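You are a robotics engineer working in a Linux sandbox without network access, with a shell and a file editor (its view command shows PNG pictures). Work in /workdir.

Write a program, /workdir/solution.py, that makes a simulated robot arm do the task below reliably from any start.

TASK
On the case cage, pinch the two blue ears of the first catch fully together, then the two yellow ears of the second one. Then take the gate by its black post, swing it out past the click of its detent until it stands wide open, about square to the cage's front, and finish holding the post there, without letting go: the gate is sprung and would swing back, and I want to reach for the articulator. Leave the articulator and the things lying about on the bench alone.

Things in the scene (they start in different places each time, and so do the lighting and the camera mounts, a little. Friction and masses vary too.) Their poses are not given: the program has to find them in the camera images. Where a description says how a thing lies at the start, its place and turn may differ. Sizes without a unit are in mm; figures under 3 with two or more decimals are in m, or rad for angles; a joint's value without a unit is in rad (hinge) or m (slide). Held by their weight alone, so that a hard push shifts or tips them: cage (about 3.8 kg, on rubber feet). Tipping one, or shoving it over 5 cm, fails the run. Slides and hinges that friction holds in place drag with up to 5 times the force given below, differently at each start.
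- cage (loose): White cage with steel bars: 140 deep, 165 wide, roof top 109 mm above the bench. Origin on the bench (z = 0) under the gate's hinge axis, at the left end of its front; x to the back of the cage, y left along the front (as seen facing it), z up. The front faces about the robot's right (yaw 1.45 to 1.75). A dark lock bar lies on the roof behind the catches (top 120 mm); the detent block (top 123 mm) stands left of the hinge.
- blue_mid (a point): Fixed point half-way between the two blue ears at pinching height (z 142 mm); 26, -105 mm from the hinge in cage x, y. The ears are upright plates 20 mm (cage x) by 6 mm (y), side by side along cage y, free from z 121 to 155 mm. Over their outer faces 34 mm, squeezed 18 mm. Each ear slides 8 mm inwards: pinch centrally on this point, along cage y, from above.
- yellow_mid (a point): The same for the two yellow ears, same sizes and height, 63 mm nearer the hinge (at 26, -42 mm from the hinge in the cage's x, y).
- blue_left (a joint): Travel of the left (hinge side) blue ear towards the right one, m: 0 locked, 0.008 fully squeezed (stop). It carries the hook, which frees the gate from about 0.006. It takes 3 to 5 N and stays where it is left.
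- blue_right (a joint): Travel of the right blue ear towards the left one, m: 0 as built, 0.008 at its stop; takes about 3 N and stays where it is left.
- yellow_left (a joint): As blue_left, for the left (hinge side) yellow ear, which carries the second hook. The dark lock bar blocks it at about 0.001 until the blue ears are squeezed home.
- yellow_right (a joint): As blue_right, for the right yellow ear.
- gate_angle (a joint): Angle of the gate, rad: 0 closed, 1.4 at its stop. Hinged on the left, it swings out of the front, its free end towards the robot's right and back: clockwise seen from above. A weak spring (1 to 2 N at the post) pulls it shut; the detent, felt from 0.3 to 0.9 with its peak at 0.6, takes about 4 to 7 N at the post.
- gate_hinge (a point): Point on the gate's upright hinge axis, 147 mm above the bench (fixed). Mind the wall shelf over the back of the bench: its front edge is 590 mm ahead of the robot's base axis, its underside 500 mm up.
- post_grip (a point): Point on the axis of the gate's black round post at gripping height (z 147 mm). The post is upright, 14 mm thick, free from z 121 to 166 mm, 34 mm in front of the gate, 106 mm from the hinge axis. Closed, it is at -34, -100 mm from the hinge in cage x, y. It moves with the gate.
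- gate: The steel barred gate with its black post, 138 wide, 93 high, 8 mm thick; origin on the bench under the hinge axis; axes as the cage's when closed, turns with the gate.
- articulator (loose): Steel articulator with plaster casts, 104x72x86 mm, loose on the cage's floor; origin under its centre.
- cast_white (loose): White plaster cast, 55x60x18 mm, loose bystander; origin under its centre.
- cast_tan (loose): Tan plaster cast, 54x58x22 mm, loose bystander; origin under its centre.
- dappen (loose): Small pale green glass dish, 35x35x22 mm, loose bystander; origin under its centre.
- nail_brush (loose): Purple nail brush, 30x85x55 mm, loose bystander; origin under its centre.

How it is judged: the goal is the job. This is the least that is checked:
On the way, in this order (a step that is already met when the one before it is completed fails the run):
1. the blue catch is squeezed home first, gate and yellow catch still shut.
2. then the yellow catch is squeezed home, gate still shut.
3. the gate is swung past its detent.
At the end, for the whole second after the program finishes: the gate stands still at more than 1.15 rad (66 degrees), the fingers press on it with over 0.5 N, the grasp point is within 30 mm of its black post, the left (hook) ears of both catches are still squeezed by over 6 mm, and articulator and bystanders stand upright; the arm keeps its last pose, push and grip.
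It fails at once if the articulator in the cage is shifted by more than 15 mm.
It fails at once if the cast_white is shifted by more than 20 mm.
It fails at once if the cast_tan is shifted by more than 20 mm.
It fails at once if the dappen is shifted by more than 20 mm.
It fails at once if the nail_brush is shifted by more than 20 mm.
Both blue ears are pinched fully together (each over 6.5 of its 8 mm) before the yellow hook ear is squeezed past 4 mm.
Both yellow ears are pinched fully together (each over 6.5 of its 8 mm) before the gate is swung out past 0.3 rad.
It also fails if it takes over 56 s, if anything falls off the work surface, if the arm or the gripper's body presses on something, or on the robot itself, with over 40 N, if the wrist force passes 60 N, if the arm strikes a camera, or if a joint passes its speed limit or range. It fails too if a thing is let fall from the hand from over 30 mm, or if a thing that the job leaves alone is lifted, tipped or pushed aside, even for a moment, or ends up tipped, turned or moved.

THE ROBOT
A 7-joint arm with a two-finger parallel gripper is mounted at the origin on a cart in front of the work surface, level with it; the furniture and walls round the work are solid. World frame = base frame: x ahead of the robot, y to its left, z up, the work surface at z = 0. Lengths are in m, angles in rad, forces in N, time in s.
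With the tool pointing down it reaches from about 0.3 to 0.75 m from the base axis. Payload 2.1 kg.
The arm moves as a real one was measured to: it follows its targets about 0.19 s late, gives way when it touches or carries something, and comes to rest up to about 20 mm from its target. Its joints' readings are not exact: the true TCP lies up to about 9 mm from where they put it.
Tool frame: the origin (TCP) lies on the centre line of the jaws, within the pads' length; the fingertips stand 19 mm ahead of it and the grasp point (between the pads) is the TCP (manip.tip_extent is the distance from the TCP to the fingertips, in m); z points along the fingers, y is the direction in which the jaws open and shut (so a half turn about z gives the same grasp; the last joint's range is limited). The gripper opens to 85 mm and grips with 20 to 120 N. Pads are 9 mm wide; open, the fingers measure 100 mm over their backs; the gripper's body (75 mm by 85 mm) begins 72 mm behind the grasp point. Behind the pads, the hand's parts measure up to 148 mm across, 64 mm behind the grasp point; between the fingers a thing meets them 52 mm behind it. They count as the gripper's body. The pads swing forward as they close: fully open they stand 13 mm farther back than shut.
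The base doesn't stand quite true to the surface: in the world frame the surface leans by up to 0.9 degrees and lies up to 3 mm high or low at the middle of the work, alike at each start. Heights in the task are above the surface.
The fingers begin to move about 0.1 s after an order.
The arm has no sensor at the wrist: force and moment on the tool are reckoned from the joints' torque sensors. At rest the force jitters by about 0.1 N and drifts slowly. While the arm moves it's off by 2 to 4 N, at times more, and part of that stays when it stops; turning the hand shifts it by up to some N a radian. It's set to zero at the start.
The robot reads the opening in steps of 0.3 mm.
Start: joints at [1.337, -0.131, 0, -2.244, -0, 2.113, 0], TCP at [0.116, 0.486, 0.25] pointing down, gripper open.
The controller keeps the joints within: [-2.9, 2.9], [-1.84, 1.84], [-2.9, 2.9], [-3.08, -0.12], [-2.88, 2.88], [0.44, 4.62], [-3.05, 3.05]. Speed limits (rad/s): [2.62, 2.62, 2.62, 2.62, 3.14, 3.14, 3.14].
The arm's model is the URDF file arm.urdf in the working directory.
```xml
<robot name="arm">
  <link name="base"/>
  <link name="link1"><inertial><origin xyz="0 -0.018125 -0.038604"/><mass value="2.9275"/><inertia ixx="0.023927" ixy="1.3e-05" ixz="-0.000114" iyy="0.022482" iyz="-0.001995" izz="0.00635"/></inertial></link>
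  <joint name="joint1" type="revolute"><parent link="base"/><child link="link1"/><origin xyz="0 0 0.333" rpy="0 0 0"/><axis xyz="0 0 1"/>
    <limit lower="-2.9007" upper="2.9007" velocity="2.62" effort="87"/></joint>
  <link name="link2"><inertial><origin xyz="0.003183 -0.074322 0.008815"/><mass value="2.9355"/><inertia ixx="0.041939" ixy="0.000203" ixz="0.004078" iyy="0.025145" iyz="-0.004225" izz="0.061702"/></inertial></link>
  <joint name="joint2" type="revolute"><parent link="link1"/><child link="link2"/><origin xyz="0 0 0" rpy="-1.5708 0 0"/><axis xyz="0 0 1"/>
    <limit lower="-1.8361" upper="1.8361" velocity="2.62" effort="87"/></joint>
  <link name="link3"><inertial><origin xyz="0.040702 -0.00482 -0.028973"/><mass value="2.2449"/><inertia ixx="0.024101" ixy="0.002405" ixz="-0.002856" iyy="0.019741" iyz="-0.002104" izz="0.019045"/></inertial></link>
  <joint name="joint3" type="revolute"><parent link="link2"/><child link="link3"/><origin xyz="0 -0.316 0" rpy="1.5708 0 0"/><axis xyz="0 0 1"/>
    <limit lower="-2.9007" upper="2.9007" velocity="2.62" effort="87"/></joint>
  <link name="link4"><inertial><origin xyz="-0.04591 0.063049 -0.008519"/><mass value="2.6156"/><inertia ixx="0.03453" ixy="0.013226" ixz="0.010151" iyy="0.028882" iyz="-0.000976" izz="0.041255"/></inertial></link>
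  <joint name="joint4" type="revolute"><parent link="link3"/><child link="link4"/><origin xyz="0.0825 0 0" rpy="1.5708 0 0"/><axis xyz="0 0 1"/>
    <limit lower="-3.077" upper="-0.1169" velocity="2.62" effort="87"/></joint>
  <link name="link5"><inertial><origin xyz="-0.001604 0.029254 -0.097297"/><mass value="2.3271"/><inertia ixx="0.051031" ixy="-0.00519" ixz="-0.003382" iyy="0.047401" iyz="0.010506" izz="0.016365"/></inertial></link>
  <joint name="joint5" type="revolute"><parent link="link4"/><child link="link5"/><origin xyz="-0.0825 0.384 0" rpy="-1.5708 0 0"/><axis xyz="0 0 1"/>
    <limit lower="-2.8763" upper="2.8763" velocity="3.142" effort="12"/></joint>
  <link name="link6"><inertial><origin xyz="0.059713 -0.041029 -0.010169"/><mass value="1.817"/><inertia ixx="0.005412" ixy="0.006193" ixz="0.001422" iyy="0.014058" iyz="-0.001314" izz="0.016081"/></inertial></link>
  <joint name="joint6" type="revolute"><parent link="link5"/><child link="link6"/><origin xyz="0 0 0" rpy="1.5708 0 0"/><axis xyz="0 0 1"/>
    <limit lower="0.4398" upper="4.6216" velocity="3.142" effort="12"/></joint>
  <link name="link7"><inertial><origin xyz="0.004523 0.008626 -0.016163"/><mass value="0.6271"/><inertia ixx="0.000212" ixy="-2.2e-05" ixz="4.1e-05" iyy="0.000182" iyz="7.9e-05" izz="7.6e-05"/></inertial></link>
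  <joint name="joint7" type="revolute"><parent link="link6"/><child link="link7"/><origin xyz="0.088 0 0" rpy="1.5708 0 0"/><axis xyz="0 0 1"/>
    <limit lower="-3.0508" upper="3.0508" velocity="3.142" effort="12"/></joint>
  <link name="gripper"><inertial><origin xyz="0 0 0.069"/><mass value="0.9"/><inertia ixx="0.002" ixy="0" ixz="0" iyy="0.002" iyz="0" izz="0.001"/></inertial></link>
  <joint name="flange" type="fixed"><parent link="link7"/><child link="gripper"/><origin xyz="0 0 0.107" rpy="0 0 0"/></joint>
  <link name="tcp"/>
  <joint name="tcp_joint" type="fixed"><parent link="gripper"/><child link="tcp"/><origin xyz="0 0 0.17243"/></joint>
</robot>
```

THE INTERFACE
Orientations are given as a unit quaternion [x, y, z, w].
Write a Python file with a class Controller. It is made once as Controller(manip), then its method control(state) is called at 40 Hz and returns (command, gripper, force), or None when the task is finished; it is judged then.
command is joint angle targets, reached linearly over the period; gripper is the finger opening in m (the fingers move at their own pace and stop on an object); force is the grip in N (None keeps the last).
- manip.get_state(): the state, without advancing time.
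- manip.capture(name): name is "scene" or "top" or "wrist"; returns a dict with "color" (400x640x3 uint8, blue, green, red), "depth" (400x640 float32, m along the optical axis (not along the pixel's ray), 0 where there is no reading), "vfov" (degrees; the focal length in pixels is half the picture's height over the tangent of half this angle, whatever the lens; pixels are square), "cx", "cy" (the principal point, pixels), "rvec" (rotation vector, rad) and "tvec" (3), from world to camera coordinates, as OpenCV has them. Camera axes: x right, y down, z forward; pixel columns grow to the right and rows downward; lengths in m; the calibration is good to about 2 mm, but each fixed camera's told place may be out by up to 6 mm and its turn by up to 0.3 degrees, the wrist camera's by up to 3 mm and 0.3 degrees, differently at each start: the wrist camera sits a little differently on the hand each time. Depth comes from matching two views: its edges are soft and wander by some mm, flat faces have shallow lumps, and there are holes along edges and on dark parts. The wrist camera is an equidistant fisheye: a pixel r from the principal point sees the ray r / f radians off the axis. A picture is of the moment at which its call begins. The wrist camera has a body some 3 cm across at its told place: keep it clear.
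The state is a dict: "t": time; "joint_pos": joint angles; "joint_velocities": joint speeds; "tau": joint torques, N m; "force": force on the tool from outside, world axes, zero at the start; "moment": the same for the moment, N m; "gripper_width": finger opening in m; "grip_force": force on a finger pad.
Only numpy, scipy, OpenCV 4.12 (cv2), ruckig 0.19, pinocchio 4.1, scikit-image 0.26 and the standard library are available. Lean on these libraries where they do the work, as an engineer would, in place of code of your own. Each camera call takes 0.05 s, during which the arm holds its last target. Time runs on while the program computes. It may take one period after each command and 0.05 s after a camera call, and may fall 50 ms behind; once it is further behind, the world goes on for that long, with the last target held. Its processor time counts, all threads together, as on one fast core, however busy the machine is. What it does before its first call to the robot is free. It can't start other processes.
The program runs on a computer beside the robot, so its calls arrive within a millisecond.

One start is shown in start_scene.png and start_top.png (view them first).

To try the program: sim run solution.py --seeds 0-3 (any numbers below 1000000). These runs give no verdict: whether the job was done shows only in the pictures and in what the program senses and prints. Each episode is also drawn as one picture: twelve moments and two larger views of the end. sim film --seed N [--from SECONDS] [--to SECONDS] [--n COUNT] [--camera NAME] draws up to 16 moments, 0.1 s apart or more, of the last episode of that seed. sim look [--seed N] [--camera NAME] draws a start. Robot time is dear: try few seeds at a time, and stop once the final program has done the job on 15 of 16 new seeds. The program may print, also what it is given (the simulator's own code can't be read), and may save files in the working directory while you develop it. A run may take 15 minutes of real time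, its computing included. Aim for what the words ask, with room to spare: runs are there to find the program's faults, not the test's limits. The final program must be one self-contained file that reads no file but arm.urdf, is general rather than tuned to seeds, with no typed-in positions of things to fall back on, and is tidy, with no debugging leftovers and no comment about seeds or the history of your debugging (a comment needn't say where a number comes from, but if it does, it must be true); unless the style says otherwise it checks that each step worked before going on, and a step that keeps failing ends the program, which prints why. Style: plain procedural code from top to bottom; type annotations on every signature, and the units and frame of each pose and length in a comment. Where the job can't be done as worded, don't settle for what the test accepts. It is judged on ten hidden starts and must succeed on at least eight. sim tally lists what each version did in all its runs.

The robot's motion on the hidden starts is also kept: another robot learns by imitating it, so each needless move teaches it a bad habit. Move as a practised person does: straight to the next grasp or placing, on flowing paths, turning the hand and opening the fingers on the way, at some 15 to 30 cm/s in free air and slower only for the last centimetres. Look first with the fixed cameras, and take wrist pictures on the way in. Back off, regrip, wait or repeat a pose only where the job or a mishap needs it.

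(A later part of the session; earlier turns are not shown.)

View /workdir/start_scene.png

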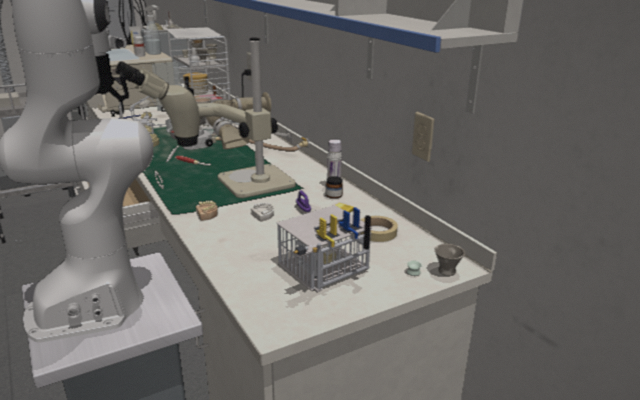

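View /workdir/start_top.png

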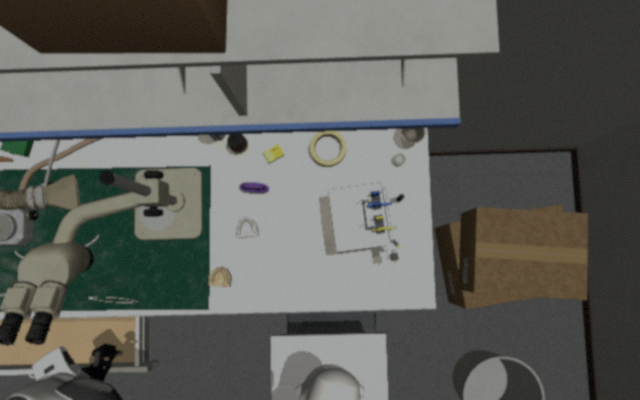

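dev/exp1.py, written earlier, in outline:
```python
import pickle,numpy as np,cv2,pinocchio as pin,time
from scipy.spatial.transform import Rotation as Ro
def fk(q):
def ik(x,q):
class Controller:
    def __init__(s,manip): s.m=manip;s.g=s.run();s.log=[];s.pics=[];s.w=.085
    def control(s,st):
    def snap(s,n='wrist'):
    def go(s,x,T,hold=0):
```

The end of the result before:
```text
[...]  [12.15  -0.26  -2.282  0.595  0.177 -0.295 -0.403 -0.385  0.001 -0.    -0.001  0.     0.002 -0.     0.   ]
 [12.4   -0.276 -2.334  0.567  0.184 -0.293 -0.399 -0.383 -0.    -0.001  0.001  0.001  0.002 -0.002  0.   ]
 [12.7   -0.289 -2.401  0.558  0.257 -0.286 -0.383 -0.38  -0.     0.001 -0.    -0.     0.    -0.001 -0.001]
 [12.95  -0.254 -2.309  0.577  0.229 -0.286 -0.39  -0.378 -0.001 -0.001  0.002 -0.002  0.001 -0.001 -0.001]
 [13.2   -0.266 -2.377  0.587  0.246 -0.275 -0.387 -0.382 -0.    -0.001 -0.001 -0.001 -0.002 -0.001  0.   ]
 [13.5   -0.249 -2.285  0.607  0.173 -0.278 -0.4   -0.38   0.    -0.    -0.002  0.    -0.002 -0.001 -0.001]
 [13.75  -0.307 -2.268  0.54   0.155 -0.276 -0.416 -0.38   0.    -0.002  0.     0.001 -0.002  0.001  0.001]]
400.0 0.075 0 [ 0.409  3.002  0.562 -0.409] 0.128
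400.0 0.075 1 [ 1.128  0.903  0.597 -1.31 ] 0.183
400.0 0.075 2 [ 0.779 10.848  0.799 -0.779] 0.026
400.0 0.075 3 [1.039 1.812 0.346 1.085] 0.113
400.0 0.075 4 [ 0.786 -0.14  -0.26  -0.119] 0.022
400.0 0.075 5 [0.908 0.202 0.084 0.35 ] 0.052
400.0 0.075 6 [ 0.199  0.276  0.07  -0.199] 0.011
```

```bash
cd /workdir; cat > dev/id2.py <<'E'
import sys;sys.path.insert(0,'dev')
from exp1 import *
import glob
from scipy.optimize import least_squares
np.set_printoptions(precision=3,suppress=True,linewidth=220)
log,pics=pickle.load(open(sorted(glob.glob('data/exp1_*'))[-1],'rb'))
t=np.array([s['t'] for s,_ in log]);Q=np.array([s['joint_pos'] for s,_ in log]);V=np.array([s['joint_velocities'] for s,_ in log]);C=np.array([c for _,c in log])
from scipy.signal import savgol_filter
Vs=savgol_filter(V,7,2,axis=0);A=savgol_filter(V,7,2,axis=0,deriv=1,delta=.025)
Kq=np.array([40,30,50,25,35,25,10.]);Dq=np.array([4,6,5,5,3,2,1.])
k=(abs(Vs)>.015)&(t>.3)[:,None]
for fr in('gripper','tcp'):
  J=np.array([pin.computeFrameJacobian(m,dd,q,m.getFrameId(fr),pin.LOCAL_WORLD_ALIGNED) for q in Q])
  I=np.array([pin.rnea(m,dd,Q[i],Vs[i],A[i])-pin.rnea(m,dd,Q[i],0*Q[i],0*Q[i]) for i in range(len(t))])
  Jl=np.einsum('nij,nik->njk',J[:,:3],J[:,:3]);Jr=np.einsum('nij,nik->njk',J[:,3:],J[:,3:])
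  def res(p):
    Cd=np.array([np.interp(t-p[0],t,C[:,j]) for j in range(7)]).T
    u=np.einsum('njk,nk->nj',np.diag(Kq)+p[1]*Jl+p[2]*Jr,Cd-Q)-np.einsum('njk,nk->nj',np.diag(Dq*p[5])+p[3]*Jl+p[4]*Jr,Vs)-I-p[6]*A
    return np.r_[(u-p[7:14]*np.sign(Vs)-p[14:21])[k],.02*p[14:21]]
  r=least_squares(res,np.r_[.08,400,15,37,2,1,.1,np.ones(7),np.zeros(7)]);print(fr,r.x[:7],r.x[7:14],r.x[14:],r.fun.std())
w=[c for n,s,c in pics if n=='wrist']
ims=[pickle.load(open(f,'rb'))['wrist'] for f in sorted(glob.glob('data/cap_*'))[:4]]+[w[2],w[4]]
g=lambda c:cv2.resize((255*(c['color'][225:325,170:410]/255)**.6).astype('u1'),None,fx=4,fy=4,interpolation=0)
cv2.imwrite('pics/a.png',np.vstack([np.hstack([g(ims[i]),g(ims[i+1])]) for i in(0,2,4)]))
s=[c for n,s,c in pics if n=='scene']
cv2.imwrite('pics/b.png',cv2.resize(np.hstack([c['color'][:330,180:500] for c in s]),None,fx=2.5,fy=2.5))
E
python3 dev/id2.py
```

View /workdir/pics/a.png

View /workdir/pics/b.png

```text
gripper [  0.109 341.156  17.933  24.69    0.953   1.1     0.055] [0.663 0.809 0.586 0.956 0.727 0.836 0.463] [-0.    -1.203  0.39   0.991 -0.155  0.307 -0.   ] 0.11152359840158342
tcp [  0.107 239.187  14.968  24.355   1.454   0.943  -0.019] [0.342 0.34  0.156 1.179 0.783 1.133 0.408] [-0.    -1.041  0.956  1.095  0.031  0.387  0.   ] 0.18941482084769803
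```

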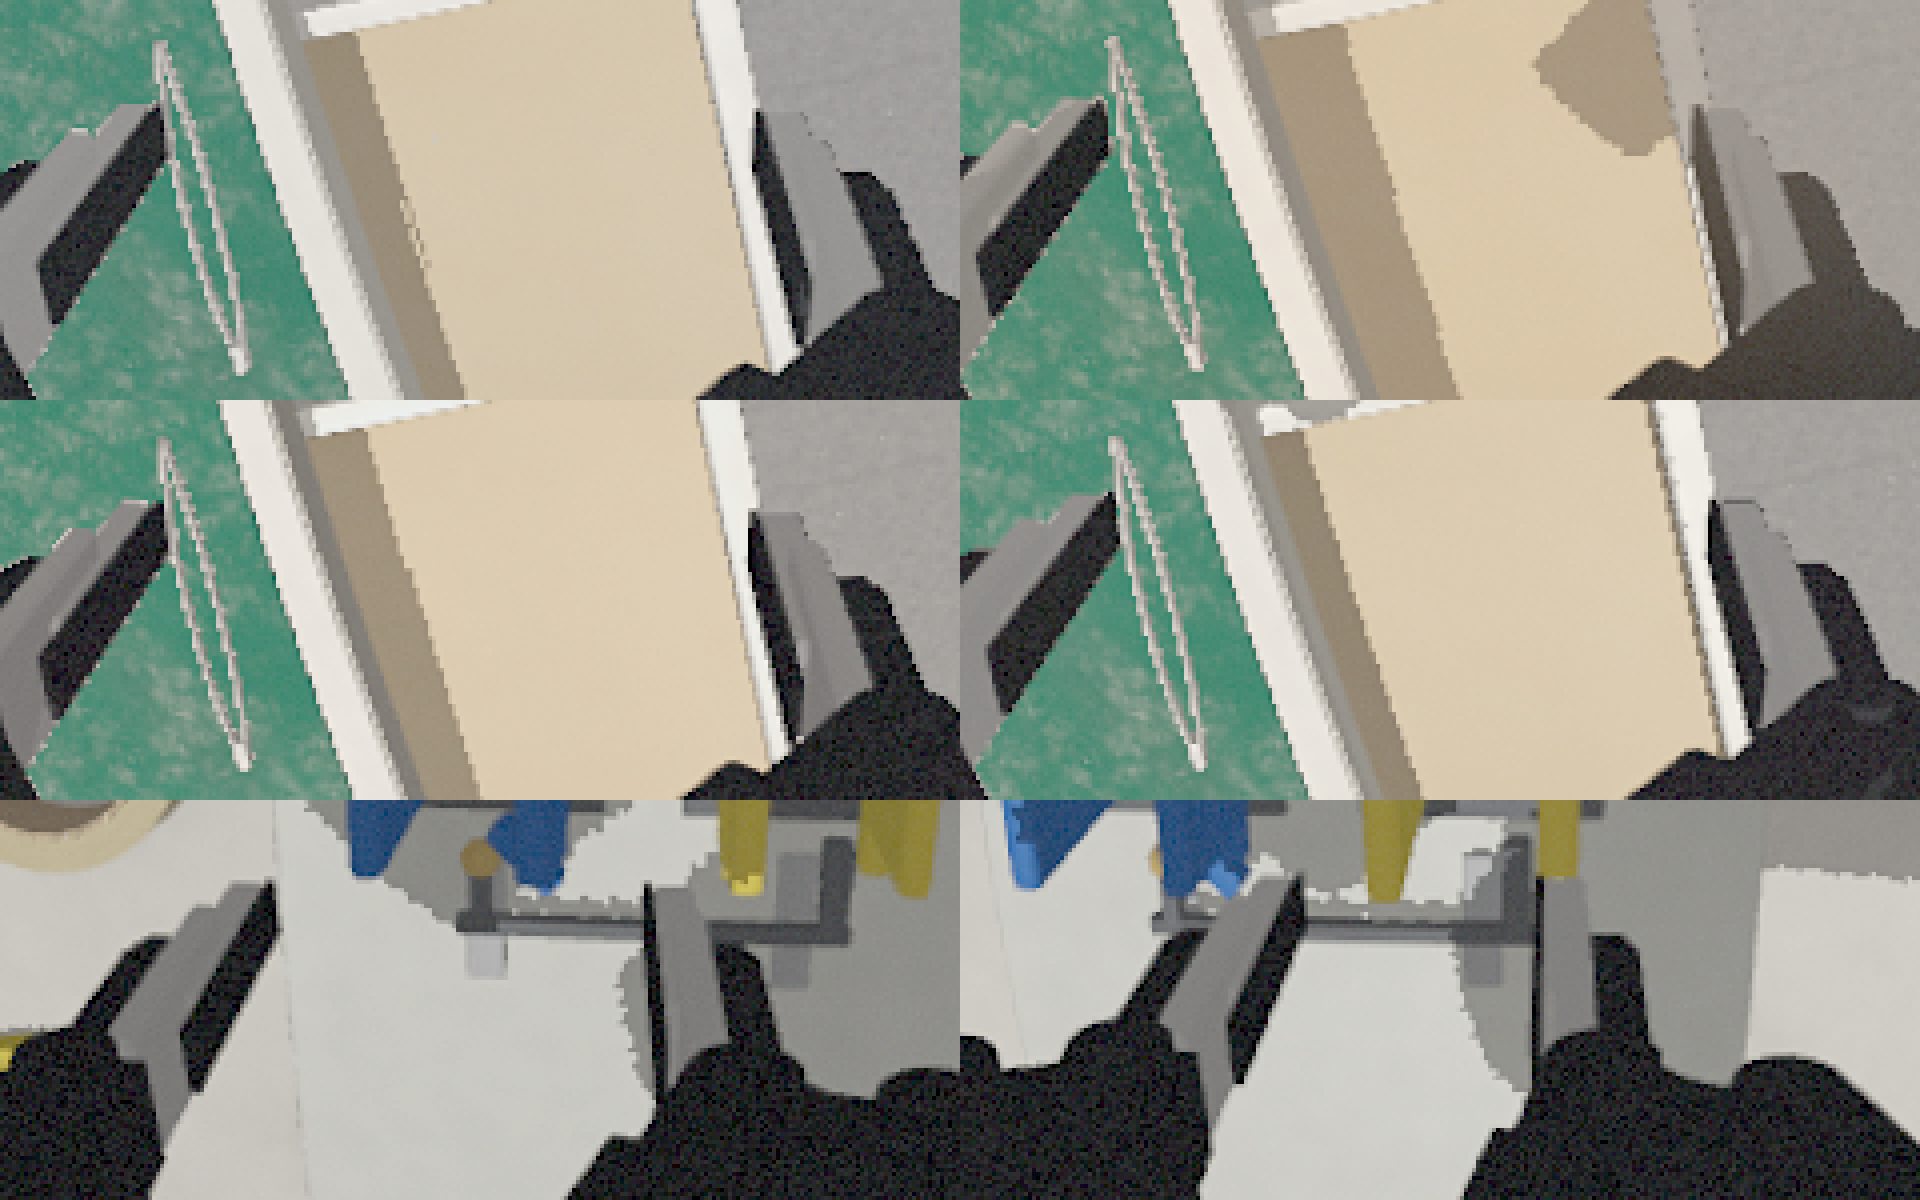

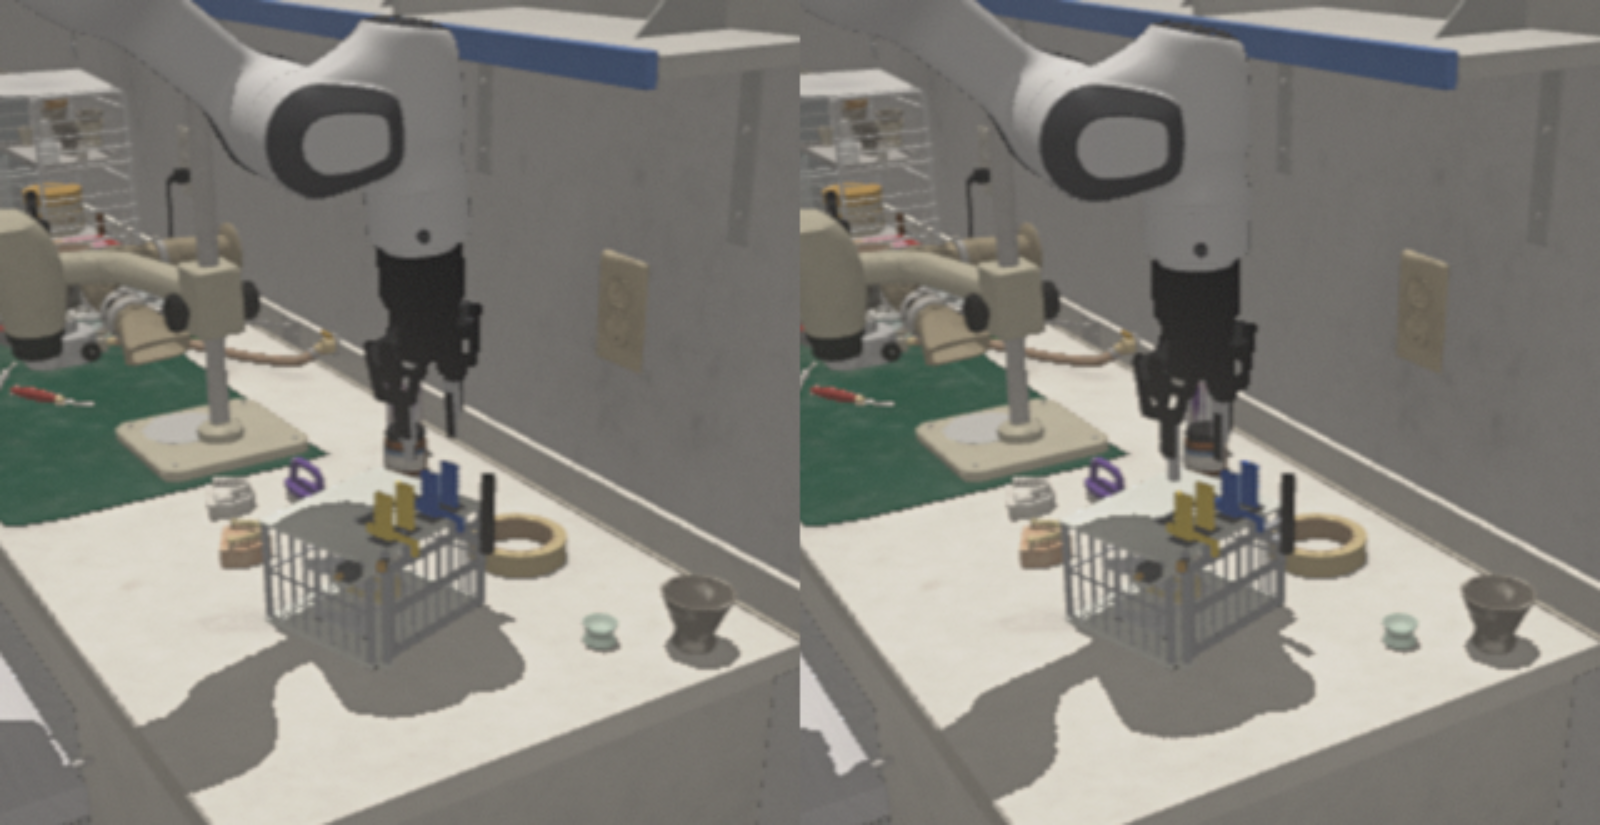

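```bash
cd /workdir; cat > dev/v5.py <<'E'
import sys;sys.path.insert(0,'dev')
from exp1 import *
import glob
np.set_printoptions(precision=1,suppress=True,linewidth=220)
log,pics=pickle.load(open(sorted(glob.glob('data/exp1_*'))[-1],'rb'))
def cloud(c):
    R=cv2.Rodrigues(c['rvec'])[0];f=200/np.tan(np.radians(c['vfov']/2));vv,uu=np.mgrid[:400,:640];x=(uu-c['cx'])/f;y=(vv-c['cy'])/f;r=np.hypot(x,y);k=np.tan(r)/r;D=c['depth']
    return ((np.stack([x*k*D,y*k*D,D],-1)-c['tvec'])@R)[D>0],c['color'][D>0]
def plot(P,C,a,b,lo,sz,s):
    im=np.full((sz[1],sz[0],3),255,'u1')
    for k in range(-300,300,10):
        u=int((k-lo[0])*s);v=sz[1]-int((k-lo[1])*s);cv2.line(im,(u,0),(u,sz[1]),(200,200,255));cv2.line(im,(0,v),(sz[0],v),(200,200,255));cv2.putText(im,str(k),(u,10),0,.3,(0,0,255));cv2.putText(im,str(k),(0,v),0,.3,(0,0,255))
    for p,c in zip(P*1e3,C): cv2.circle(im,(int((p[a]-lo[0])*s),sz[1]-int((p[b]-lo[1])*s)),1,tuple(int(x) for x in c),-1)
    return im
if __name__=='__main__':
  w=[(s,c) for n,s,c in pics if n=='wrist'];rows=[]
  for s,c in (w[0],w[2],w[3]):
    P,C=cloud(c);yaw=1.88;Rz=Ro.from_euler('z',yaw).as_matrix();L=(P-[.5355,-.0797,0])@Rz;k=(L[:,2]>.10)&(L[:,2]<.172)&(abs(L[:,0])<.09)&(abs(L[:,1]-.03)<.09);k2=k&(L[:,2]>.13)
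    rows.append(np.hstack([plot(L[k2],C[k2],1,0,(-30,-75),(640,480),5),plot(L[k],C[k],1,2,(-30,90),(640,480),5),plot(L[k],C[k],0,2,(-80,90),(640,480),5)]))
  cv2.imwrite('pics/a.png',np.vstack(rows));rows=[]
  o=[pickle.load(open(f,'rb')) for f in sorted(glob.glob('data/cap_*'))[:2]]
  for s,c in [(d['state'],d['wrist']) for d in o]+[w[2]]:
    P,C=cloud(c);T=fk(s['joint_pos']);L=(P-T.translation)@T.rotation;k=(L[:,2]>-.04)&(L[:,2]<.03)&(abs(L[:,0])<.03)&(abs(L[:,1])<.07);k2=k&(L[:,2]>-.02)
    rows.append(np.hstack([plot(L[k2],C[k2],1,0,(-64,-40),(640,400),5),plot(L[k],C[k],1,2,(-64,-45),(640,400),5),plot(L[k],C[k],0,2,(-64,-45),(640,400),5)]))
  cv2.imwrite('pics/b.png',np.vstack(rows))
E
python3 dev/v5.py
```

View /workdir/pics/a.png

View /workdir/pics/b.png

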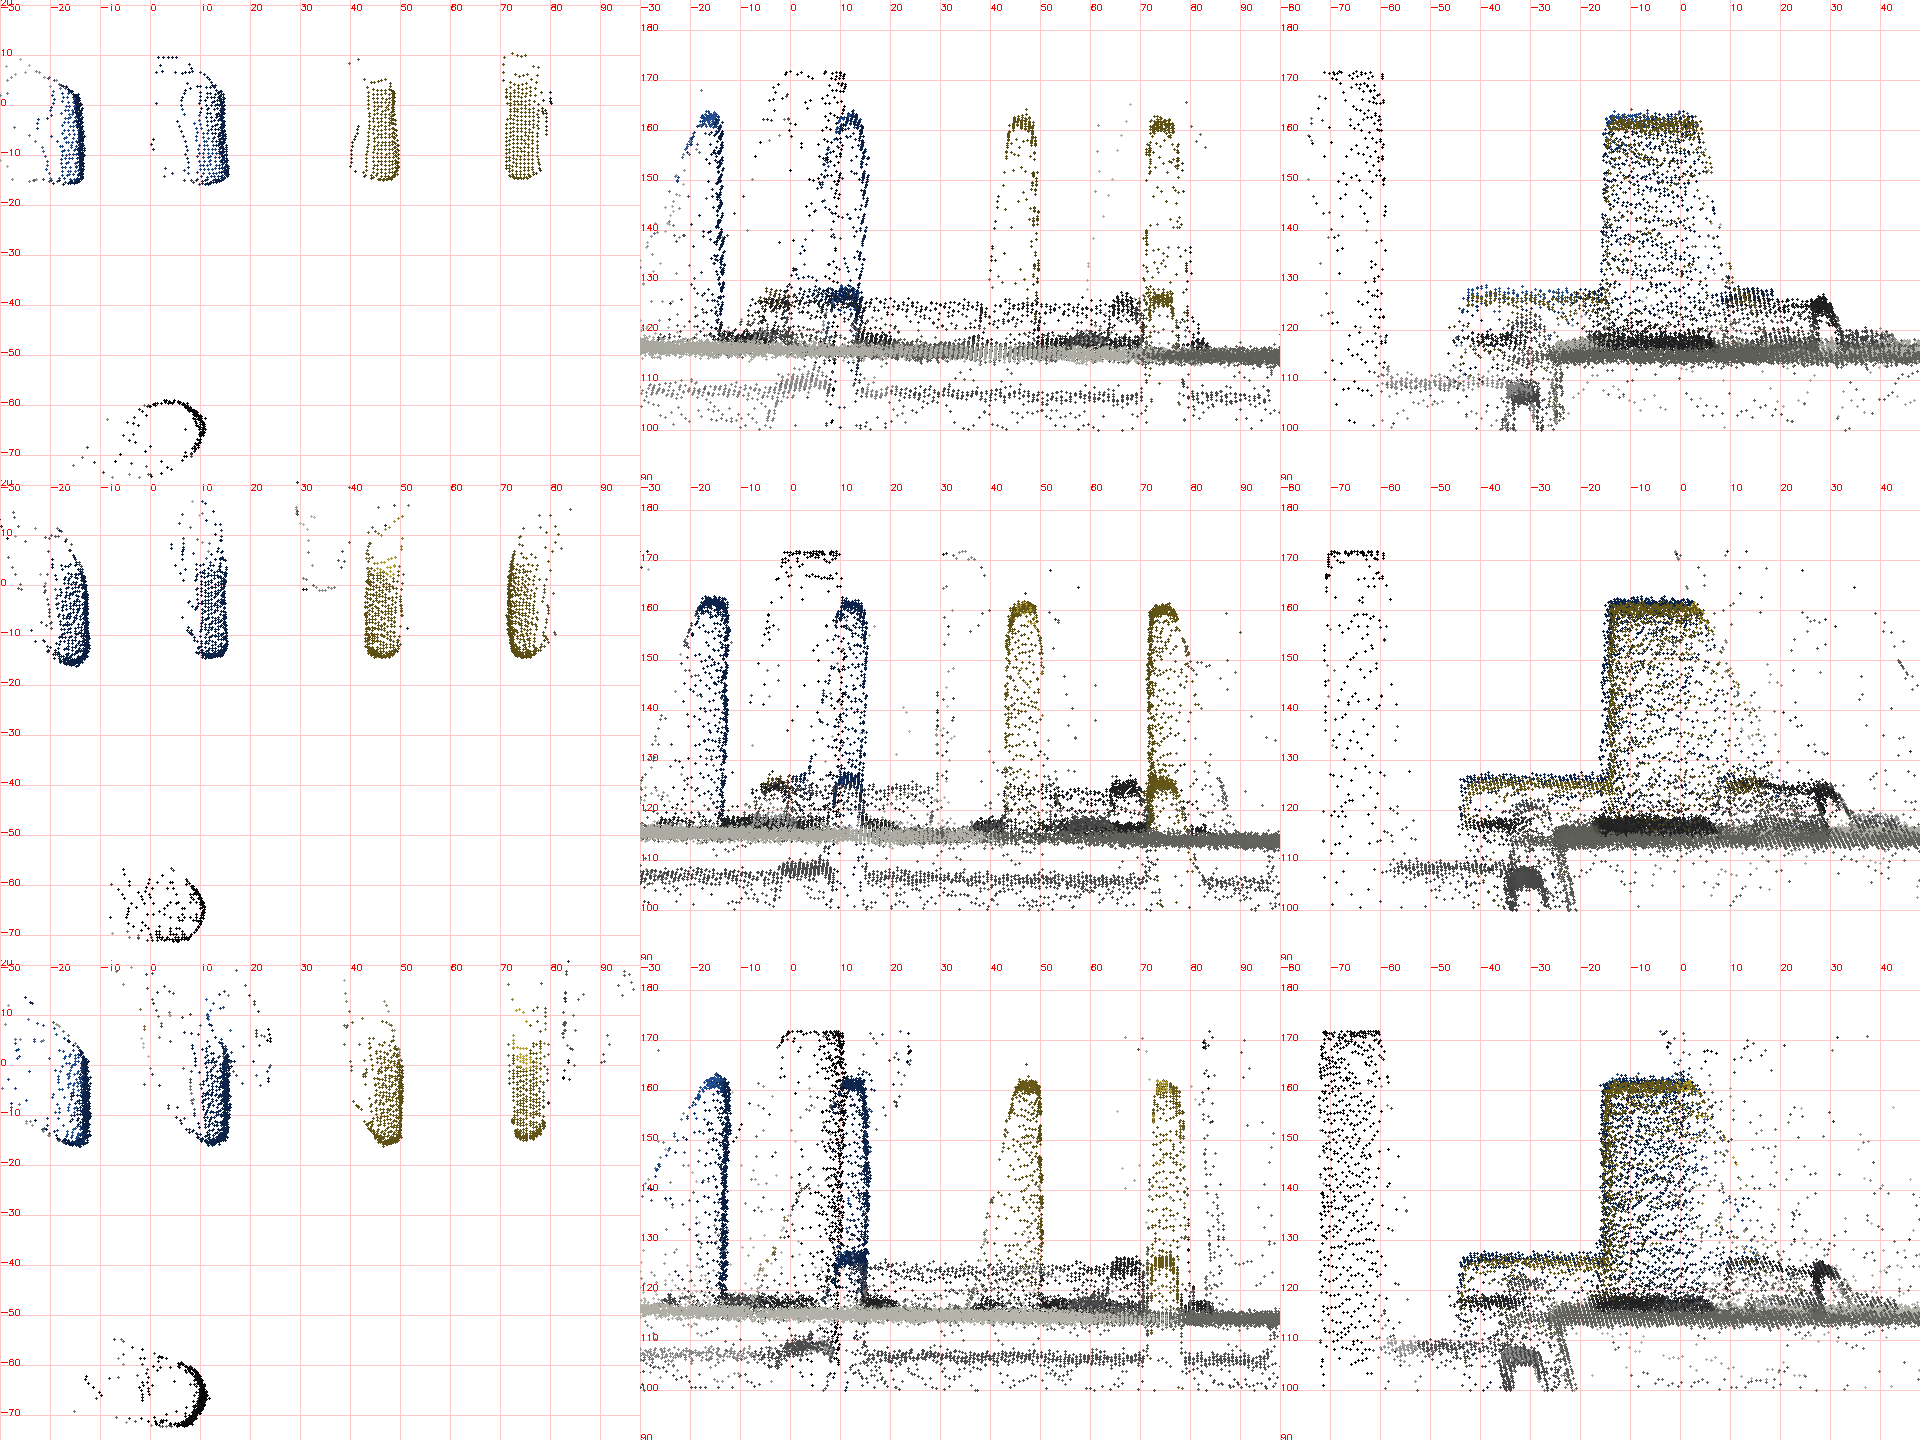

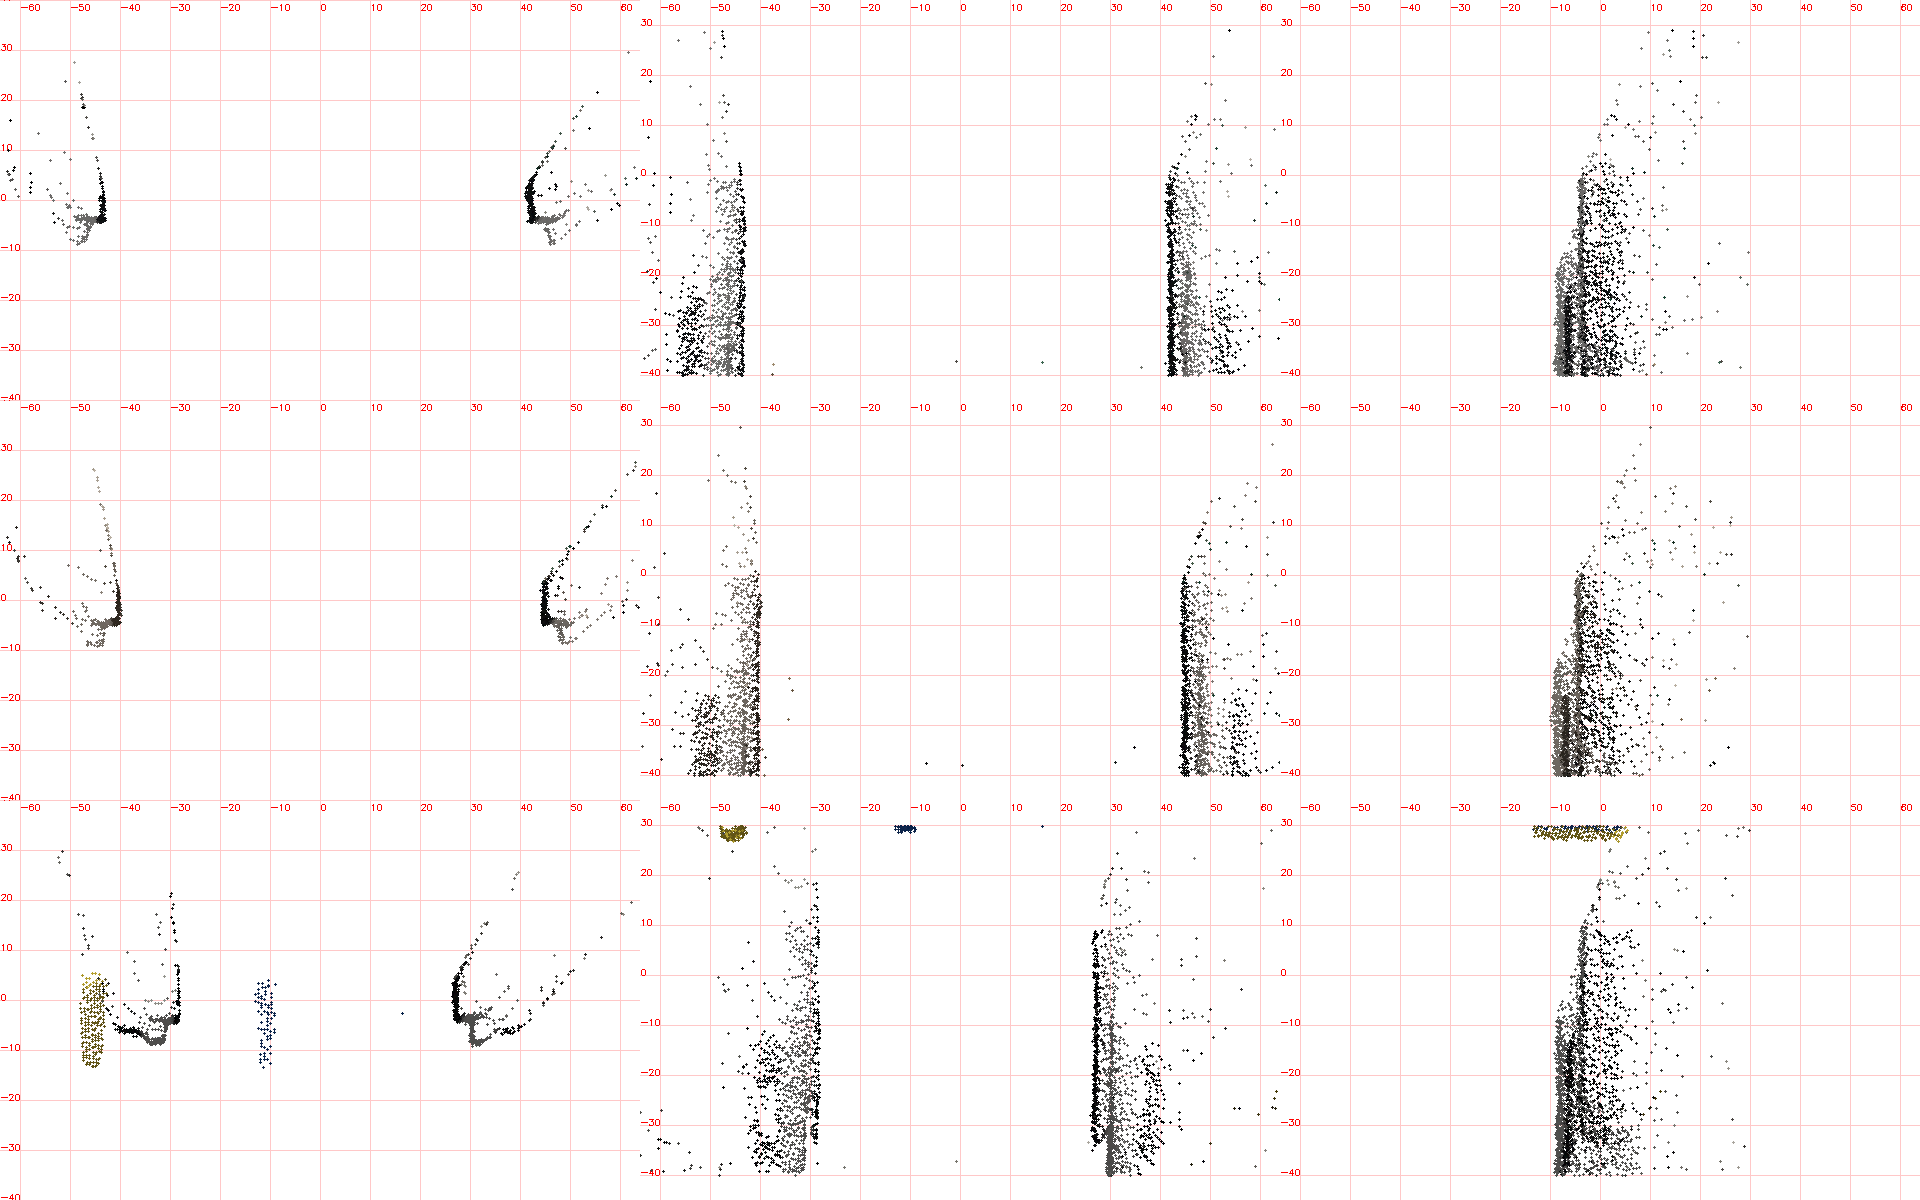

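```bash
cd /workdir; cat > dev/v6.py <<'E'
import sys;sys.path.insert(0,'dev')
from v5 import *
ims=[]
for n,s,c in pics[1:]:
    if n=='wrist':continue
    R=cv2.Rodrigues(c['rvec'])[0]; t=c['tvec']; f=200/np.tan(np.radians(c['vfov']/2));D=c['depth']; vv,uu=np.mgrid[:400,:640]
    P=((np.stack([(uu-c['cx'])/f*D,(vv-c['cy'])/f*D,D],-1)-t)@R)[D>0];C=c['color'][D>0]//2
    T=fk(s['joint_pos']);L=P-T.translation;k=(abs(L[:,1])<.07)&(L[:,2]>.1)&(L[:,2]<.45)&(abs(L[:,0])<.2)
    print(T.translation*1e3,T.rotation[:,2]*1e3)
    L[:,2]-=.2
    ims.append(plot(L[k],C[k],0,2,(-110,-90),(640,900),3))
cv2.imwrite('pics/a.png',np.hstack(ims))
E
python3 dev/v6.py
```

View /workdir/pics/a.png

```text
[532.3 -80.4 191.6] [  70.7   -9.1 -997.5]
[532.3 -80.4 191.6] [  70.7   -9.1 -997.5]
[484.8 -98.8 188. ] [    0.5     2.7 -1000. ]
```

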